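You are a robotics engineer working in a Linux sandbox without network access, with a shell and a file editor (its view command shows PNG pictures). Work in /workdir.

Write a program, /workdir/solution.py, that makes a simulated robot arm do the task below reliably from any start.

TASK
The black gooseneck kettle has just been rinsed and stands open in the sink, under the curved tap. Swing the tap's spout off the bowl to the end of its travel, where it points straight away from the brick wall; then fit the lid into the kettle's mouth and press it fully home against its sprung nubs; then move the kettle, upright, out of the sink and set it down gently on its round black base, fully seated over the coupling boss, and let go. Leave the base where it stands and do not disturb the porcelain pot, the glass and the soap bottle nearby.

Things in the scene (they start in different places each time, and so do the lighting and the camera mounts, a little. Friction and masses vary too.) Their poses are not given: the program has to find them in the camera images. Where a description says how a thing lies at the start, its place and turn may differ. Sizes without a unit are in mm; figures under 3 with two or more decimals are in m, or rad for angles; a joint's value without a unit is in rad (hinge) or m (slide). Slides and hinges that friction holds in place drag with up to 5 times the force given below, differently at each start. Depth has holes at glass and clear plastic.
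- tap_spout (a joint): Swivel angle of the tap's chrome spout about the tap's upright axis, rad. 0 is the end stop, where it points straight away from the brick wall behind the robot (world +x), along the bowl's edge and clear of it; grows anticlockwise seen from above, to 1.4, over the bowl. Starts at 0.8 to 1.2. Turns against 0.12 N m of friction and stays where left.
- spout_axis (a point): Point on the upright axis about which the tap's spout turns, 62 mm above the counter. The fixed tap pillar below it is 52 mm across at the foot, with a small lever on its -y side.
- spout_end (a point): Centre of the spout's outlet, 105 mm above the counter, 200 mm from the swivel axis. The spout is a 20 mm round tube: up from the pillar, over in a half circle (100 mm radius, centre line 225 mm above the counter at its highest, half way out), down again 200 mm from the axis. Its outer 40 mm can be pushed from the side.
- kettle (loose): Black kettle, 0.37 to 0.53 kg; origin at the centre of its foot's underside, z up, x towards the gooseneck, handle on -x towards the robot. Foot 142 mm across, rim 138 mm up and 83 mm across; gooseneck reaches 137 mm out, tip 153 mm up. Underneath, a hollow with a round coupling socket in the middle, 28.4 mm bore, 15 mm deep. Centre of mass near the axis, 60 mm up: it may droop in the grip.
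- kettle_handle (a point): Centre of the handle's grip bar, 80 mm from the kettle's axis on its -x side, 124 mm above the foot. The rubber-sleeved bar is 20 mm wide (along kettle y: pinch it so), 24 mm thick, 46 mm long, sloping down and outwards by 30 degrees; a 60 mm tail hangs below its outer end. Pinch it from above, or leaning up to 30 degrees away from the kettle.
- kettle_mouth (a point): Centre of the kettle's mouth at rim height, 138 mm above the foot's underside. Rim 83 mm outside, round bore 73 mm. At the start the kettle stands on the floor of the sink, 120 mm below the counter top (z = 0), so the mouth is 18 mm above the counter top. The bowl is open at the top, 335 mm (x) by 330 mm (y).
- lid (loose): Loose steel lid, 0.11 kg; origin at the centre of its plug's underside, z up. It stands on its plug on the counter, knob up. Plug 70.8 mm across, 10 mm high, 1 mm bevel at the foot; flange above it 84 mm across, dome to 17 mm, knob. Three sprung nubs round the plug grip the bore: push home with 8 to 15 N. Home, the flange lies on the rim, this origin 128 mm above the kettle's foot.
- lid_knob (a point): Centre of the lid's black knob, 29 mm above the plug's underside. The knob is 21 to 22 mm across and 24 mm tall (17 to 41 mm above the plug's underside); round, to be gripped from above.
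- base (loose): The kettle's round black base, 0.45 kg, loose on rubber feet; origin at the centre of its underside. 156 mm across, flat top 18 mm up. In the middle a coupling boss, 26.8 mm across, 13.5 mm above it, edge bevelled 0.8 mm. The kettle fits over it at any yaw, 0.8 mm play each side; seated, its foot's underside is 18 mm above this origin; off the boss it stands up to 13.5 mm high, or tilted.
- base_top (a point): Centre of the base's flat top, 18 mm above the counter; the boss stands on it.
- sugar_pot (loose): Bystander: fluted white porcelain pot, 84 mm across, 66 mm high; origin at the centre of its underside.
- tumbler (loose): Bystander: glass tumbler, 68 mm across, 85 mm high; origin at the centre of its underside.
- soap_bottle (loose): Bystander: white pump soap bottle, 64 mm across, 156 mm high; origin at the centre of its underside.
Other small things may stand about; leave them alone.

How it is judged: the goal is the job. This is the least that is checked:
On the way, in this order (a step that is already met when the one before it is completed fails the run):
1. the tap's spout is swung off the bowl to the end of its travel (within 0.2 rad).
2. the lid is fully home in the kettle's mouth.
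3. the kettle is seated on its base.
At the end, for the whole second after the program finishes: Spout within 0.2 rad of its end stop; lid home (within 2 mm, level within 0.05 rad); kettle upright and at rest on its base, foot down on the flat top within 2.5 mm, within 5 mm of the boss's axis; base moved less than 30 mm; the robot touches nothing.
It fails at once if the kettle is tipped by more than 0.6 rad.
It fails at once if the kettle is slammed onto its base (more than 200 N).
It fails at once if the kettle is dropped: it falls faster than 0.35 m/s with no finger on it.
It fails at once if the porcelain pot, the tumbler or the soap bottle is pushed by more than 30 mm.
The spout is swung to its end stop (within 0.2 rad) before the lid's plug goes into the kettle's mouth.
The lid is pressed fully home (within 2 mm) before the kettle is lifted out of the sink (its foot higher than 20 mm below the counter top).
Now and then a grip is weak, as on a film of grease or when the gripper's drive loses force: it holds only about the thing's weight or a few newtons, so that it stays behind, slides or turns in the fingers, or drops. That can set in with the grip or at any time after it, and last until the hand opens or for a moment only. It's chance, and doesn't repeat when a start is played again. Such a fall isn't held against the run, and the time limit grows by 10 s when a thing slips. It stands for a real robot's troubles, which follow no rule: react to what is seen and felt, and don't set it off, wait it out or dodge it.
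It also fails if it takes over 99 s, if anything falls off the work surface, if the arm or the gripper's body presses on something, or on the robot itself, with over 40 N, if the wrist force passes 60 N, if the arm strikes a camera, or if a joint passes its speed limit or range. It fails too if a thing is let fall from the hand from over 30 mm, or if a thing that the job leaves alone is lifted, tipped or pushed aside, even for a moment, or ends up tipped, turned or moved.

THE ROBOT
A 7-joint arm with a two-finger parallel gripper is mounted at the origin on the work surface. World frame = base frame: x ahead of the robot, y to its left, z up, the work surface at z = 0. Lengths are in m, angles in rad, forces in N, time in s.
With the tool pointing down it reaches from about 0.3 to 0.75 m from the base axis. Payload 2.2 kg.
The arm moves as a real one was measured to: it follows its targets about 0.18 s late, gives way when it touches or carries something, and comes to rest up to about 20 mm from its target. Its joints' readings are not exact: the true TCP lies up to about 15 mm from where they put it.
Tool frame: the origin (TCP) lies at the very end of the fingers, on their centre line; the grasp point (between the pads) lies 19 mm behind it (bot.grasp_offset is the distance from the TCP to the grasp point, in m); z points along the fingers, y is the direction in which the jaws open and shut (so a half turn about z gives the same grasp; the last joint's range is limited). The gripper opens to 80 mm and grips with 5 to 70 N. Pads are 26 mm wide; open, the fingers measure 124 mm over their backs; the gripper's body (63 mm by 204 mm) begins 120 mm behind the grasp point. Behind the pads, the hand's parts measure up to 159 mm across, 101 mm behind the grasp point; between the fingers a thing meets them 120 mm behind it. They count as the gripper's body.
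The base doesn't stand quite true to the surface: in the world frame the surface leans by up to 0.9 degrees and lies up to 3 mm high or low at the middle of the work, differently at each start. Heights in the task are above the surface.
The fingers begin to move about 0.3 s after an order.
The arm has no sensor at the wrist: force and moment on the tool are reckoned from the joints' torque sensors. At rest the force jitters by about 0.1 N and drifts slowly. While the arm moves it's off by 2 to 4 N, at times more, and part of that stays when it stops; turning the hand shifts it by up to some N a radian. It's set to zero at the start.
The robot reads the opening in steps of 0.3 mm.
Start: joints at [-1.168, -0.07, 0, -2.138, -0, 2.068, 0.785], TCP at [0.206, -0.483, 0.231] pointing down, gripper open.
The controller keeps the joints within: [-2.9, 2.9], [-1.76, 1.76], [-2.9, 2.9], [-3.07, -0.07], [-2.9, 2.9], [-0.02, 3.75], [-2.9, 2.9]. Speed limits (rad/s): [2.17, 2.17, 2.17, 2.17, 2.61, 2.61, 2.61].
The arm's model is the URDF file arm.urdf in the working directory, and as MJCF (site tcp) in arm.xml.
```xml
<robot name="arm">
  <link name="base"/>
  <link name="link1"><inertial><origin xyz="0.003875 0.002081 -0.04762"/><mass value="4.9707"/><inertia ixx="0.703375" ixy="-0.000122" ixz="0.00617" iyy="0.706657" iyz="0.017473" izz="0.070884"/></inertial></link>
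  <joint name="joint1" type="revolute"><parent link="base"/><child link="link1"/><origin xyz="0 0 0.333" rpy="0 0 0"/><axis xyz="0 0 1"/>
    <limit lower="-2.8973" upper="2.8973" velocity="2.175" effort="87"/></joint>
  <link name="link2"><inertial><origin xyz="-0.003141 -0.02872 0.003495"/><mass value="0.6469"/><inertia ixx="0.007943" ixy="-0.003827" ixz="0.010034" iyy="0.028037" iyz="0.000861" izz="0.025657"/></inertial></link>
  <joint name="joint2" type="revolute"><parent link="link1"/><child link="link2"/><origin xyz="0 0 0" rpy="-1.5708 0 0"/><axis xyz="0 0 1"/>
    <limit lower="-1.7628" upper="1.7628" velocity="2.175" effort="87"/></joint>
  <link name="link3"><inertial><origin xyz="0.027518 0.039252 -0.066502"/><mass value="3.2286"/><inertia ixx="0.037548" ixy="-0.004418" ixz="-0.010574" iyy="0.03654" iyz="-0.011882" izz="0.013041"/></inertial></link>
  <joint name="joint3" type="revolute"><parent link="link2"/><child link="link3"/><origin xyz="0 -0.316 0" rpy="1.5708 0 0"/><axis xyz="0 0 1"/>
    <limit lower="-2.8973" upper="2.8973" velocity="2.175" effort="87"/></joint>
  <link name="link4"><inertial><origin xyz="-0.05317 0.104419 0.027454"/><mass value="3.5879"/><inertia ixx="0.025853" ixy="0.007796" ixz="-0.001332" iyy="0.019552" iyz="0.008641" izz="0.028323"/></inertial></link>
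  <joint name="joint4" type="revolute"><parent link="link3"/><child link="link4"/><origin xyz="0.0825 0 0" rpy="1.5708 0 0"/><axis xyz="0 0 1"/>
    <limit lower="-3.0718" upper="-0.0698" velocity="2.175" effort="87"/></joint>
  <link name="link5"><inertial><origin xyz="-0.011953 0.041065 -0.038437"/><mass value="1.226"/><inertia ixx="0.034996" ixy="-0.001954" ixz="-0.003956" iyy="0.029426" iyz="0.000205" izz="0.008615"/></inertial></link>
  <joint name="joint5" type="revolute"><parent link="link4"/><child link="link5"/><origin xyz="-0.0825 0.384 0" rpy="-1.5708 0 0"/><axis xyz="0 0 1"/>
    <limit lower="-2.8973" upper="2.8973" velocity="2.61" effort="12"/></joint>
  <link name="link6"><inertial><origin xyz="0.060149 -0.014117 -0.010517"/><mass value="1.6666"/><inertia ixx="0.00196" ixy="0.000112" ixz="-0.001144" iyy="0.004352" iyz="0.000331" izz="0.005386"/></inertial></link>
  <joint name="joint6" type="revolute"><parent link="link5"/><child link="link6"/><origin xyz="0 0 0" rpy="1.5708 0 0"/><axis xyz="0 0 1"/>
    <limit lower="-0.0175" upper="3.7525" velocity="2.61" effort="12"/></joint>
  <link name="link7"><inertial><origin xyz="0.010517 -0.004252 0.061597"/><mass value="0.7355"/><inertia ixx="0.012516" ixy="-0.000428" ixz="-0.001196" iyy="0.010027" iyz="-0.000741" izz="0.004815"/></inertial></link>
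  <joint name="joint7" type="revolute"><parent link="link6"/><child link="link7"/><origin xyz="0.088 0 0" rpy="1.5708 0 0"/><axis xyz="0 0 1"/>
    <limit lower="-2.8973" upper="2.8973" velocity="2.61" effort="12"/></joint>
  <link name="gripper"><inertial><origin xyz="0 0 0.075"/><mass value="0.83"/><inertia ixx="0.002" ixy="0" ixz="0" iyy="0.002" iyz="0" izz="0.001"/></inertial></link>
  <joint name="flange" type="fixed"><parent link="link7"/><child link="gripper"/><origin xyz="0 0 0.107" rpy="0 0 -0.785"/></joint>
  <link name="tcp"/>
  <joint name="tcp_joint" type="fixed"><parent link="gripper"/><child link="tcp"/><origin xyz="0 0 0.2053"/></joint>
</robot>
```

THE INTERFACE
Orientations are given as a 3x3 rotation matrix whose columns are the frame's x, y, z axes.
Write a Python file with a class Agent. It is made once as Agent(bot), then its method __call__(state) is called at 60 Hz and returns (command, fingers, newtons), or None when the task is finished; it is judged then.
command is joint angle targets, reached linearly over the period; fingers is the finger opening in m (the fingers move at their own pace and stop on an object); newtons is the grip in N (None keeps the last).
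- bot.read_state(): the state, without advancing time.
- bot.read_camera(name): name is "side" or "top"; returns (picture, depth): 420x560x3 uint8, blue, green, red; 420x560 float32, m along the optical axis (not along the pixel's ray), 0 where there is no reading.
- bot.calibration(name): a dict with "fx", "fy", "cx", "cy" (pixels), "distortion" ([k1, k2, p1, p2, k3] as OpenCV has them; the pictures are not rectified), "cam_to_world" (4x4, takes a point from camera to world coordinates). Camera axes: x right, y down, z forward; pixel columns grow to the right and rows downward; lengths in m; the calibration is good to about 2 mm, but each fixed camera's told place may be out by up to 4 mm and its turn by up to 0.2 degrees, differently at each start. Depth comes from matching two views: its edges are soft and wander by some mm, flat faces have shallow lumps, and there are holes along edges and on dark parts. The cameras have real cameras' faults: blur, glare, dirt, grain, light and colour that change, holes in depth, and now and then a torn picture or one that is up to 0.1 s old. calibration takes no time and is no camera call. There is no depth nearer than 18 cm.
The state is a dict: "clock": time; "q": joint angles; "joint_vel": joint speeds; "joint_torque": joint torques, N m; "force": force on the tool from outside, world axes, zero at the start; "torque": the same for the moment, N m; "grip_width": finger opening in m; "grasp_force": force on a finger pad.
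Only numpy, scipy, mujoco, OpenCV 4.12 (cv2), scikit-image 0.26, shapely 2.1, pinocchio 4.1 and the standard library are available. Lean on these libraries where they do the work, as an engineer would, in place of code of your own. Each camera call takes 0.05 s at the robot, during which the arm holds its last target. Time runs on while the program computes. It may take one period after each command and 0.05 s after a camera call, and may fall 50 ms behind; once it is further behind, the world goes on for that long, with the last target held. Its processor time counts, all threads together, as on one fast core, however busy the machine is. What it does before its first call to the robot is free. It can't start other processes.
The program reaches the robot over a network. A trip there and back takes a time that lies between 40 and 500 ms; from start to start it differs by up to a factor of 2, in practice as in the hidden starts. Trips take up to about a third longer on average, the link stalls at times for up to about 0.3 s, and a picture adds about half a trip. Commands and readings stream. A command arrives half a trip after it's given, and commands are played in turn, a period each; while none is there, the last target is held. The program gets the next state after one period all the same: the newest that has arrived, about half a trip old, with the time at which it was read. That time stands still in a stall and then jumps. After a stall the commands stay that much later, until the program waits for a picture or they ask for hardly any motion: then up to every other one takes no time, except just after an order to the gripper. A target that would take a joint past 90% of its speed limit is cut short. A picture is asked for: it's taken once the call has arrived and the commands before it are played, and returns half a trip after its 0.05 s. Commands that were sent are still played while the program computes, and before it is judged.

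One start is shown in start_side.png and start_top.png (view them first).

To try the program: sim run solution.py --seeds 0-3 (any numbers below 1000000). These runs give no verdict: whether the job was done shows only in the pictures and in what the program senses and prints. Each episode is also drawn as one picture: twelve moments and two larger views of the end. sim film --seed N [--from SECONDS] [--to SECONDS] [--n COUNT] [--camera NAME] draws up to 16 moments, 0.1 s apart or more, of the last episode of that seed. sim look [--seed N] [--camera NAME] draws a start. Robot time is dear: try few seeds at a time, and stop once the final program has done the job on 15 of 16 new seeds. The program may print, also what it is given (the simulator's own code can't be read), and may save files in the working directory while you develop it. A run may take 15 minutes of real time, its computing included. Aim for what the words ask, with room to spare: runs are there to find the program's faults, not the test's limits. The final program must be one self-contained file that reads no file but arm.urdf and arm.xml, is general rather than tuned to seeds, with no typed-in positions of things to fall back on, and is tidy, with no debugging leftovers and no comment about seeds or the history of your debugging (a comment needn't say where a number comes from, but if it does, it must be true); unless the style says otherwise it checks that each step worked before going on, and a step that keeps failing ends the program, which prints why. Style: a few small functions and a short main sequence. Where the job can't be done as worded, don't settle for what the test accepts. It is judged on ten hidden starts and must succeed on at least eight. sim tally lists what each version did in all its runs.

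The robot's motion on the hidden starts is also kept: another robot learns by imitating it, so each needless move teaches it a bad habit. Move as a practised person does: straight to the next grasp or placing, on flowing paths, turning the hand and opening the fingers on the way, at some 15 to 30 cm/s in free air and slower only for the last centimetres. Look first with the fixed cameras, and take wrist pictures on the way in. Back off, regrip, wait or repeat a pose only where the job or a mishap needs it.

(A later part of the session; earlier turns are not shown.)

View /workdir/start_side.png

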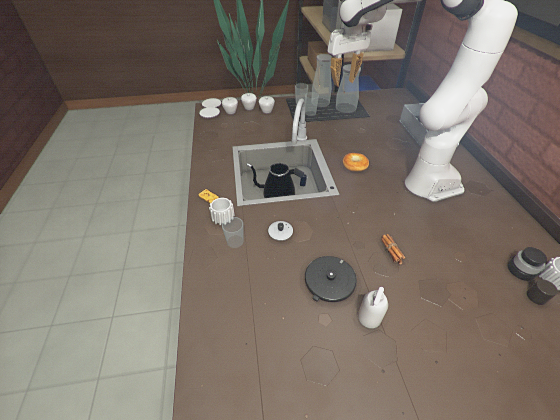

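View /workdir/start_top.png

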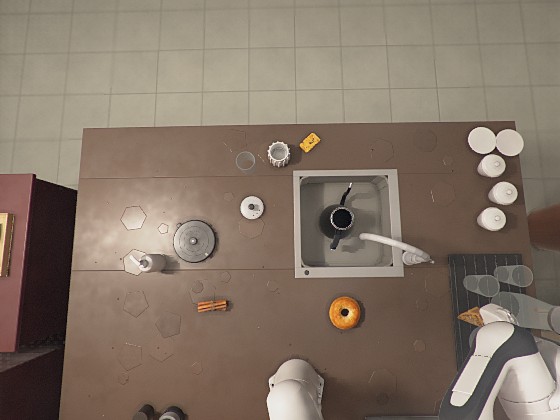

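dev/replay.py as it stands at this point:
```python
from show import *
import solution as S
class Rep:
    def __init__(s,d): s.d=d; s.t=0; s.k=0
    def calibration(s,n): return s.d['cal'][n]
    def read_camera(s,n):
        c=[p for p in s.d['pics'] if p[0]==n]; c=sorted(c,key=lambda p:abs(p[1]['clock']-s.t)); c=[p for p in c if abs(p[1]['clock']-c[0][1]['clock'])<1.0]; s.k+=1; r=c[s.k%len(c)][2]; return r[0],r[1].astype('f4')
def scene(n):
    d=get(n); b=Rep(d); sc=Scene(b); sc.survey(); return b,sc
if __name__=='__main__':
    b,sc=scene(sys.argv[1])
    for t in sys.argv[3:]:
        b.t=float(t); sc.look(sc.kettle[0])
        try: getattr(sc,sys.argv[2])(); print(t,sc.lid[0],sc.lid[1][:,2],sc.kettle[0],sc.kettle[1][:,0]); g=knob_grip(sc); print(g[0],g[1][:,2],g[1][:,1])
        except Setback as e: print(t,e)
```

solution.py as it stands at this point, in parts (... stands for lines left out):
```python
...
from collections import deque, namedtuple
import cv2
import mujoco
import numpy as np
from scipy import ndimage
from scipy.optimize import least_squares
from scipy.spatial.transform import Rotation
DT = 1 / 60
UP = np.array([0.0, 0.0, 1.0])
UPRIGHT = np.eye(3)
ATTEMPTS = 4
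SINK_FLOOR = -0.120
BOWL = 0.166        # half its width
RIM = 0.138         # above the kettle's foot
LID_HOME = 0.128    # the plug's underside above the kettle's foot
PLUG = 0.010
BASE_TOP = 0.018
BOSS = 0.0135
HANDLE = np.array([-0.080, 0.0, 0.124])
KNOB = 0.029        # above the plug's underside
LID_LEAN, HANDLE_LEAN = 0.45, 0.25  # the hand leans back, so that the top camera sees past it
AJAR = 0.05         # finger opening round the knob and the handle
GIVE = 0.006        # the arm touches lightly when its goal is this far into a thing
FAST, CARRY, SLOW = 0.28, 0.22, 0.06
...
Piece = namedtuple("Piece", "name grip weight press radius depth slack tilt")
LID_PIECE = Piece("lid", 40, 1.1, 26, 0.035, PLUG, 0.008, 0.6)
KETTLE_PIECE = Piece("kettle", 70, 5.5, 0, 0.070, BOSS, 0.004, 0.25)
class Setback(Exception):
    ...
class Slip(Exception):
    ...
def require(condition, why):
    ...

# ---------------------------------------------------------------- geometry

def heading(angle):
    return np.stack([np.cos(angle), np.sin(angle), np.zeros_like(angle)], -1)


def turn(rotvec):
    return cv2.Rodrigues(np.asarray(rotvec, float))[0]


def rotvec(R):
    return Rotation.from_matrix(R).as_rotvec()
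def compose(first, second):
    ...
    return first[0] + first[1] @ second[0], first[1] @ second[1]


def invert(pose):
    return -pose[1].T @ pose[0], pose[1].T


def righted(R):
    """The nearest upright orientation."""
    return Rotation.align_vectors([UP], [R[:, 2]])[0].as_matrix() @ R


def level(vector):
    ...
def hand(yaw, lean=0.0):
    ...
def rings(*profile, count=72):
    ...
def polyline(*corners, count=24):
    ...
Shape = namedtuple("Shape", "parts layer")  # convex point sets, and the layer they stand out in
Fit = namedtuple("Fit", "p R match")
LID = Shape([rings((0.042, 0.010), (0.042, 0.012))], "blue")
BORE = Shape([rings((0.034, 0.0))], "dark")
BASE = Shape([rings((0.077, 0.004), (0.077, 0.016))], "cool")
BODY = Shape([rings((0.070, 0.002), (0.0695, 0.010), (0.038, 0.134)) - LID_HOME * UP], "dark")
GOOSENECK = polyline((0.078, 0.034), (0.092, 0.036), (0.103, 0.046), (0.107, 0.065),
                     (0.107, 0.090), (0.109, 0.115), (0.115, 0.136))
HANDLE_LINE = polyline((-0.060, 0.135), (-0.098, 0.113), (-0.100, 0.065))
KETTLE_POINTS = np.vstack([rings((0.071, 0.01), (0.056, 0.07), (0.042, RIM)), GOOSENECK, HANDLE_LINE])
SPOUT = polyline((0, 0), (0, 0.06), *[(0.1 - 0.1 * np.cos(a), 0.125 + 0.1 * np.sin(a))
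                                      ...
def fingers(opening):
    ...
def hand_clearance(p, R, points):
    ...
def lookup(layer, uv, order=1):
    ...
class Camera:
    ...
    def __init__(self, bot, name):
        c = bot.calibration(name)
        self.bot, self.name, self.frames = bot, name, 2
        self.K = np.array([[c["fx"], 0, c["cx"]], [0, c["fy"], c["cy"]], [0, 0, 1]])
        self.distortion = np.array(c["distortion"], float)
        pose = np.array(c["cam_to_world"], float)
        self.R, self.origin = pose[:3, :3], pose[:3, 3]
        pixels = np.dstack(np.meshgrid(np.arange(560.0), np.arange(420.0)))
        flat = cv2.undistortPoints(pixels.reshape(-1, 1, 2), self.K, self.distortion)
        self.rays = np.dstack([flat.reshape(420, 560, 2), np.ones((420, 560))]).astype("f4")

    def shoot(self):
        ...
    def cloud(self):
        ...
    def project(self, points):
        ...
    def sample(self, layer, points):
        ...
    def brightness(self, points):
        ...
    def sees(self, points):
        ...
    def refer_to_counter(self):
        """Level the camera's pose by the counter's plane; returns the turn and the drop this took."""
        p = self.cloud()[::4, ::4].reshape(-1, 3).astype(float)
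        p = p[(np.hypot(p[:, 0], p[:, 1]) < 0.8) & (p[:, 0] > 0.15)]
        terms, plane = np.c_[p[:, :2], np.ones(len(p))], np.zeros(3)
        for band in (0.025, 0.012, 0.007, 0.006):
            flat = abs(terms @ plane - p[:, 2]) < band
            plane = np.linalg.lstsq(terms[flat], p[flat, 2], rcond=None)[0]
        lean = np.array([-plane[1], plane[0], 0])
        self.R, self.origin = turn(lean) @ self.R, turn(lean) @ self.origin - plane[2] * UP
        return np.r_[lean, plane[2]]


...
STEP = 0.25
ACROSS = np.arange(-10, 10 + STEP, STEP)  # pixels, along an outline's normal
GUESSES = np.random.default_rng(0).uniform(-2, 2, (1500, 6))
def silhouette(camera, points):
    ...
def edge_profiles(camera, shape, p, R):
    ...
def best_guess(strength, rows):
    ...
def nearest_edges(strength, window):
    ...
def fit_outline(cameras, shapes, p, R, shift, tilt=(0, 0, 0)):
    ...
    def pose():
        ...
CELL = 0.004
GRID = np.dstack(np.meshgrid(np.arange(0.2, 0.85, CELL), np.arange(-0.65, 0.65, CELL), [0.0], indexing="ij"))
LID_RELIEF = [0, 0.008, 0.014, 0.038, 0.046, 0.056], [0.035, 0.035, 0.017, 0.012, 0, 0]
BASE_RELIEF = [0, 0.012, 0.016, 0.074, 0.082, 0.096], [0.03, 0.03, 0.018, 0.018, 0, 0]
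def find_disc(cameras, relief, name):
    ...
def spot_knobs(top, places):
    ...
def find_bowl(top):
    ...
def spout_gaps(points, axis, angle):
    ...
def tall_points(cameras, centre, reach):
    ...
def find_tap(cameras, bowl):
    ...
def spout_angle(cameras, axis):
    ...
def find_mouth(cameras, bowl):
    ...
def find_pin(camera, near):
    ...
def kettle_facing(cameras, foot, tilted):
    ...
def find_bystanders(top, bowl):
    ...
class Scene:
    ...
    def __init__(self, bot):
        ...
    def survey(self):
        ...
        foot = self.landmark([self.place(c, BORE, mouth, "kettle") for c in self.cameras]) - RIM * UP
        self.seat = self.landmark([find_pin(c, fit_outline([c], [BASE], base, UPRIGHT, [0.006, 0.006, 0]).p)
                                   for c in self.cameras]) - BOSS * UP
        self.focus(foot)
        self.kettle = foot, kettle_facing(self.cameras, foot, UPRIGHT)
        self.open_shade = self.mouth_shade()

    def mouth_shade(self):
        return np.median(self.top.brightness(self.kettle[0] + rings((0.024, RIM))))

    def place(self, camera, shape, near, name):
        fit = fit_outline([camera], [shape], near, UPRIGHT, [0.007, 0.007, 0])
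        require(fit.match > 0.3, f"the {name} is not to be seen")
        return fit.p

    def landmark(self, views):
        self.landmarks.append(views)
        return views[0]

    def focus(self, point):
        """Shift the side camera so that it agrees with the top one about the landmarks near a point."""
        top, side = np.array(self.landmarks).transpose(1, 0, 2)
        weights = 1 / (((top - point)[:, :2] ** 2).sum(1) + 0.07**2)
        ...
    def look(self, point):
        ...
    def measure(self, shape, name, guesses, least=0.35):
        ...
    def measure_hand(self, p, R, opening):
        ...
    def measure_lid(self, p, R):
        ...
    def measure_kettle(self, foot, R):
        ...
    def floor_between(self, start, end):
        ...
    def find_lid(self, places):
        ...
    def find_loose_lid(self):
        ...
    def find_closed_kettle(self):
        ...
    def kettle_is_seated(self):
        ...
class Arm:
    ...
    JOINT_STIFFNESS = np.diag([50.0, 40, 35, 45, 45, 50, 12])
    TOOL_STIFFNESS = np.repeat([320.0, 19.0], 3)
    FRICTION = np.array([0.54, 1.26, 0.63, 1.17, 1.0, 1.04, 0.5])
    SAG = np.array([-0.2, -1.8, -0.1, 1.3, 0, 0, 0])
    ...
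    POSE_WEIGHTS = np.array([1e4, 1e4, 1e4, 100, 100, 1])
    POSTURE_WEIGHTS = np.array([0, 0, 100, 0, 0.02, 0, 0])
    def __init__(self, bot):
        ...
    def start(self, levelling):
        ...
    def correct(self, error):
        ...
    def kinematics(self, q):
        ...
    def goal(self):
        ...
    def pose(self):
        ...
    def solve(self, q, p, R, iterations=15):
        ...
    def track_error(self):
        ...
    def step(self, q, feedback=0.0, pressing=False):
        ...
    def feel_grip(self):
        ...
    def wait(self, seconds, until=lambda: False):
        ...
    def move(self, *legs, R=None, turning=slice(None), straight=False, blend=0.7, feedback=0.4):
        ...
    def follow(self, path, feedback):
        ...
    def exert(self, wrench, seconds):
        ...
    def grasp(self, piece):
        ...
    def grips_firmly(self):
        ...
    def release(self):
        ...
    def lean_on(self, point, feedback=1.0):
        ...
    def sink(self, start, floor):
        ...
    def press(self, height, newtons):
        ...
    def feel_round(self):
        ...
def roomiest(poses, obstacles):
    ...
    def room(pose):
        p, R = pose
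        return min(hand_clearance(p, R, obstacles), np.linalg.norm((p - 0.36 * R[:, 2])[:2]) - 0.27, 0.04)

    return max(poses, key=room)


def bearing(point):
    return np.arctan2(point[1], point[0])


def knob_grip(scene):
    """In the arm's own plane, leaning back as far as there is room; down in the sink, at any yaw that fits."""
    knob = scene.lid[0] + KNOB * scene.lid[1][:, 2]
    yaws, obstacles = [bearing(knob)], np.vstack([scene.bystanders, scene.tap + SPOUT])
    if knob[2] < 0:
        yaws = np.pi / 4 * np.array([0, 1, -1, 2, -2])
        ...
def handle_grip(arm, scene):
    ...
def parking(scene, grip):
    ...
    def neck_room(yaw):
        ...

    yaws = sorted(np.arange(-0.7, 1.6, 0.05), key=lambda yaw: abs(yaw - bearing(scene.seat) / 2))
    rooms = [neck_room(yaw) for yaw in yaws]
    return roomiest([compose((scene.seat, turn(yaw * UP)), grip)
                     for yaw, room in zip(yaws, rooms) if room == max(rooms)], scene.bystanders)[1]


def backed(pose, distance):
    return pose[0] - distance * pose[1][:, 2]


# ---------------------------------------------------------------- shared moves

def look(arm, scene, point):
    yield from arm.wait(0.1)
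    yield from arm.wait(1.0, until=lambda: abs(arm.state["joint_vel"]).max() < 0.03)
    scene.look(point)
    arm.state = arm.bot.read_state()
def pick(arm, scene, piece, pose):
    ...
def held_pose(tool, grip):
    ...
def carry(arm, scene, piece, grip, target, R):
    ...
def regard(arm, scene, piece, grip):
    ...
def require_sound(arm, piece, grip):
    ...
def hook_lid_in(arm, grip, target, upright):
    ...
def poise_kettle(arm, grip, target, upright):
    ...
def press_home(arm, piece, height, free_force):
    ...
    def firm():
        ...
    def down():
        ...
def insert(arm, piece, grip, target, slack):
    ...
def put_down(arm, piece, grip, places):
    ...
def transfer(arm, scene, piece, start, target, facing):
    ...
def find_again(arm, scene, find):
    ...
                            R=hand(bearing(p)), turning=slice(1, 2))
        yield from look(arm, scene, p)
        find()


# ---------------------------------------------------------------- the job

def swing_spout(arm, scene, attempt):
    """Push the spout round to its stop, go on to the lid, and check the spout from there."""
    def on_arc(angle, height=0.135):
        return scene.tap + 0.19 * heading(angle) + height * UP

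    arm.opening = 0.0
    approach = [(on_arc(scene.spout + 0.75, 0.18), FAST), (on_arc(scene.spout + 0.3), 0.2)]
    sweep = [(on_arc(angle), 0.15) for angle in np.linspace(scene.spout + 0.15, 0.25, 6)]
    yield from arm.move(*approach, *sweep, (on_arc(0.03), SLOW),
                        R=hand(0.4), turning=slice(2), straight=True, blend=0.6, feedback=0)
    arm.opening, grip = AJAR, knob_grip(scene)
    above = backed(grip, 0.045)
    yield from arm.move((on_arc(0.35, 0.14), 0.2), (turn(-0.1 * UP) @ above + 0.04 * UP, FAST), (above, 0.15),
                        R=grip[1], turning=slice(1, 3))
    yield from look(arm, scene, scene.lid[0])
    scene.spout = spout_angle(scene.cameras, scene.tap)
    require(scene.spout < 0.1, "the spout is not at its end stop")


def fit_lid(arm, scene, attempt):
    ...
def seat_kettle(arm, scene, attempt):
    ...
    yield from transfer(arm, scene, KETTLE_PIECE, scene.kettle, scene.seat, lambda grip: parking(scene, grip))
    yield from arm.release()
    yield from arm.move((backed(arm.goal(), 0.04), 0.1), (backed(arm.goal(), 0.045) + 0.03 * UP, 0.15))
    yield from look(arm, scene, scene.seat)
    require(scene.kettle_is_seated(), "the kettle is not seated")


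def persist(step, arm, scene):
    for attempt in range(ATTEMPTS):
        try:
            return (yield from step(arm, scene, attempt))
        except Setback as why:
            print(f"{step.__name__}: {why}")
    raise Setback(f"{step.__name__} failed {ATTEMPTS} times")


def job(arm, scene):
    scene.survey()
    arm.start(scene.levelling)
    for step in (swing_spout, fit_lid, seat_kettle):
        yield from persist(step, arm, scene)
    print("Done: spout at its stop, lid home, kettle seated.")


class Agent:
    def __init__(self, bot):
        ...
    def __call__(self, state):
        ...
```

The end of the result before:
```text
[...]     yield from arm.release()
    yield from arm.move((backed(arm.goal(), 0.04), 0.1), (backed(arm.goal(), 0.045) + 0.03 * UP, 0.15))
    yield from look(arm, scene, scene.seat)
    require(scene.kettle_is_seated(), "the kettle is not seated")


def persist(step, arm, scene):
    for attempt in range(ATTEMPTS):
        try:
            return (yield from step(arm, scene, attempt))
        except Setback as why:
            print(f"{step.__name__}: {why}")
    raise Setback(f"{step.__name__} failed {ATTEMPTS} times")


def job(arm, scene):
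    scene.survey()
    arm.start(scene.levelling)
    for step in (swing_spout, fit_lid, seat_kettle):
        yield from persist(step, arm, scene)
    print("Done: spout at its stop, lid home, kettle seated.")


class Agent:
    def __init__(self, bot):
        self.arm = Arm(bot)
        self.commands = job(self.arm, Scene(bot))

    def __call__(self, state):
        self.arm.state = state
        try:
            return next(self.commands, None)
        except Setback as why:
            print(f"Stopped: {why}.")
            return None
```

```bash
cd /workdir && python - <<'EOF'
s=open('solution.py').read()
def rep(a,b):
    global s
    assert s.count(a)==1,a
    s=s.replace(a,b)
rep('''        self.R, self.origin = pose[:3, :3], pose[:3, 3]
''','''        self.R, self.origin = self.told_pose = pose[:3, :3], pose[:3, 3]
''')
rep('''returns the turn and the drop this took."""
''','''returns the turn and the drop this took."""
        self.R, self.origin = self.told_pose
''')
rep('''def swing_spout(arm, scene, attempt):''','''def look_round(arm, scene, attempt):
    """Find everything with the fixed cameras while the arm is still out of the way."""
    scene.survey()
    arm.start(scene.levelling)
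    yield from arm.wait(DT)


def swing_spout(arm, scene, attempt):''')
rep('''    scene.survey()
    arm.start(scene.levelling)
    for step in (swing_spout, fit_lid, seat_kettle):''','''    for step in (look_round, swing_spout, fit_lid, seat_kettle):''')
rep('''def persist(step, arm, scene):
''','''def persist(step, arm, scene):
    """Each step checks its own result, and is tried again if that fails."""
''')
rep('''def bearing(point):
    return np.arctan2(point[1], point[0])


''','')
rep('''def backed(pose, distance):
    return pose[0] - distance * pose[1][:, 2]


''','')
rep('''def turn(rotvec):''','''def bearing(point):
    return np.arctan2(point[1], point[0])


def turn(rotvec):''')
rep('''def righted(R):''','''def backed(pose, distance):
    """The point a distance behind a tool pose."""
    return pose[0] - distance * pose[1][:, 2]


def righted(R):''')
rep('''    def mouth_shade(self):
''','''    def mouth_shade(self):
        """How bright the kettle's mouth is; the lid is much brighter than the open hole."""
''')
rep('''    def landmark(self, views):
''','''    def landmark(self, views):
        """Note where each camera puts a point; returns the top camera's view."""
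''')
open('solution.py','w').write(s)
EOF
python dev/dry.py "[0]" | tail -2; python dev/replay.py 12553 find_loose_lid 24.6; md5sum solution.py; sim run solution.py --seeds 100-107 | tee dev/final1.txt
```

```text
travel [3.58 4.17 0.   4.18 2.06 3.89 4.7 ] 22.580665497821194 
min [-1.17 -0.7  -0.   -2.98 -0.45  1.92 -0.71] max [ 0.92  0.78  0.   -1.14  0.94  3.44  1.79] T 26.516111111111112 tap clear [0.0397 0.0397 0.0432 0.0448]
24.6 [ 0.5489 -0.0869 -0.1225] [ 0.0923 -0.0163  0.9956] [ 0.5649 -0.1967 -0.12  ] [0.996  0.0899 0.    ]
[ 0.5515 -0.087  -0.0976] [ 0.      0.05   -0.9988] [ 1. -0.  0.]
39204b96f5ad8078b58cb739c5c12201  solution.py
seed 100: ran (34.64 s, 1.34 s of it while the program computed)
  peaks (forces smoothed over 0.04 s; joint_speed as a share of its limit): {'wrist_N': 31.86, 'joint_speed': 0.47}
  printed:
    Done: spout at its stop, lid home, kettle seated.
seed 101: ran (34.16 s, 1.31 s of it while the program computed)
  peaks (forces smoothed over 0.04 s; joint_speed as a share of its limit): {'wrist_N': 28.61, 'joint_speed': 0.43}
  printed:
    Done: spout at its stop, lid home, kettle seated.
seed 102: ran (33.91 s, 1.48 s of it while the program computed)
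  peaks (forces smoothed over 0.04 s; joint_speed as a share of its limit): {'wrist_N': 27.26, 'joint_speed': 0.47}
  printed:
    Done: spout at its stop, lid home, kettle seated.
seed 103: ran (31.86 s, 1.22 s of it while the program computed)
  peaks (forces smoothed over 0.04 s; joint_speed as a share of its limit): {'wrist_N': 27.16, 'joint_speed': 0.41}
  printed:
    Done: spout at its stop, lid home, kettle seated.
seed 104: stopped at 109.01 s: out of time (109.01 s, 1.38 s of it while the program computed)
  peaks (forces smoothed over 0.04 s; joint_speed as a share of its limit): {'wrist_N': 27.05, 'joint_speed': 0.55}
  printed:
    The grip on the lid gave way.
    fit_lid: the lid slipped as it was lifted
    seat_kettle: the kettle would not go in
seed 105: ran (34.28 s, 0.64 s of it while the program computed)
  peaks (forces smoothed over 0.04 s; joint_speed as a share of its limit): {'wrist_N': 27.84, 'joint_speed': 0.4}
  printed:
    Done: spout at its stop, lid home, kettle seated.
seed 106: ran (33.66 s, 0.54 s of it while the program computed)
  peaks (forces smoothed over 0.04 s; joint_speed as a share of its limit): {'wrist_N': 25.77, 'joint_speed': 0.41}
  printed:
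    Done: spout at its stop, lid home, kettle seated.
seed 107: ran (32.52 s, 0.48 s of it while the program computed)
  peaks (forces smoothed over 0.04 s; joint_speed as a share of its limit): {'wrist_N': 28.23, 'joint_speed': 0.4}
  printed:
    Done: spout at its stop, lid home, kettle seated.
seed 100 drawn, picture: /workdir/pics/film_65_100.png
seed 101 drawn, picture: /workdir/pics/film_65_101.png
seed 102 drawn, picture: /workdir/pics/film_65_102.png
seed 103 drawn, picture: /workdir/pics/film_65_103.png
seed 104 drawn, picture: /workdir/pics/film_65_104.png
seed 105 drawn, picture: /workdir/pics/film_65_105.png
seed 106 drawn, picture: /workdir/pics/film_65_106.png
seed 107 drawn, picture: /workdir/pics/film_65_107.png
8 run
```

View /workdir/pics/film_65_104.png

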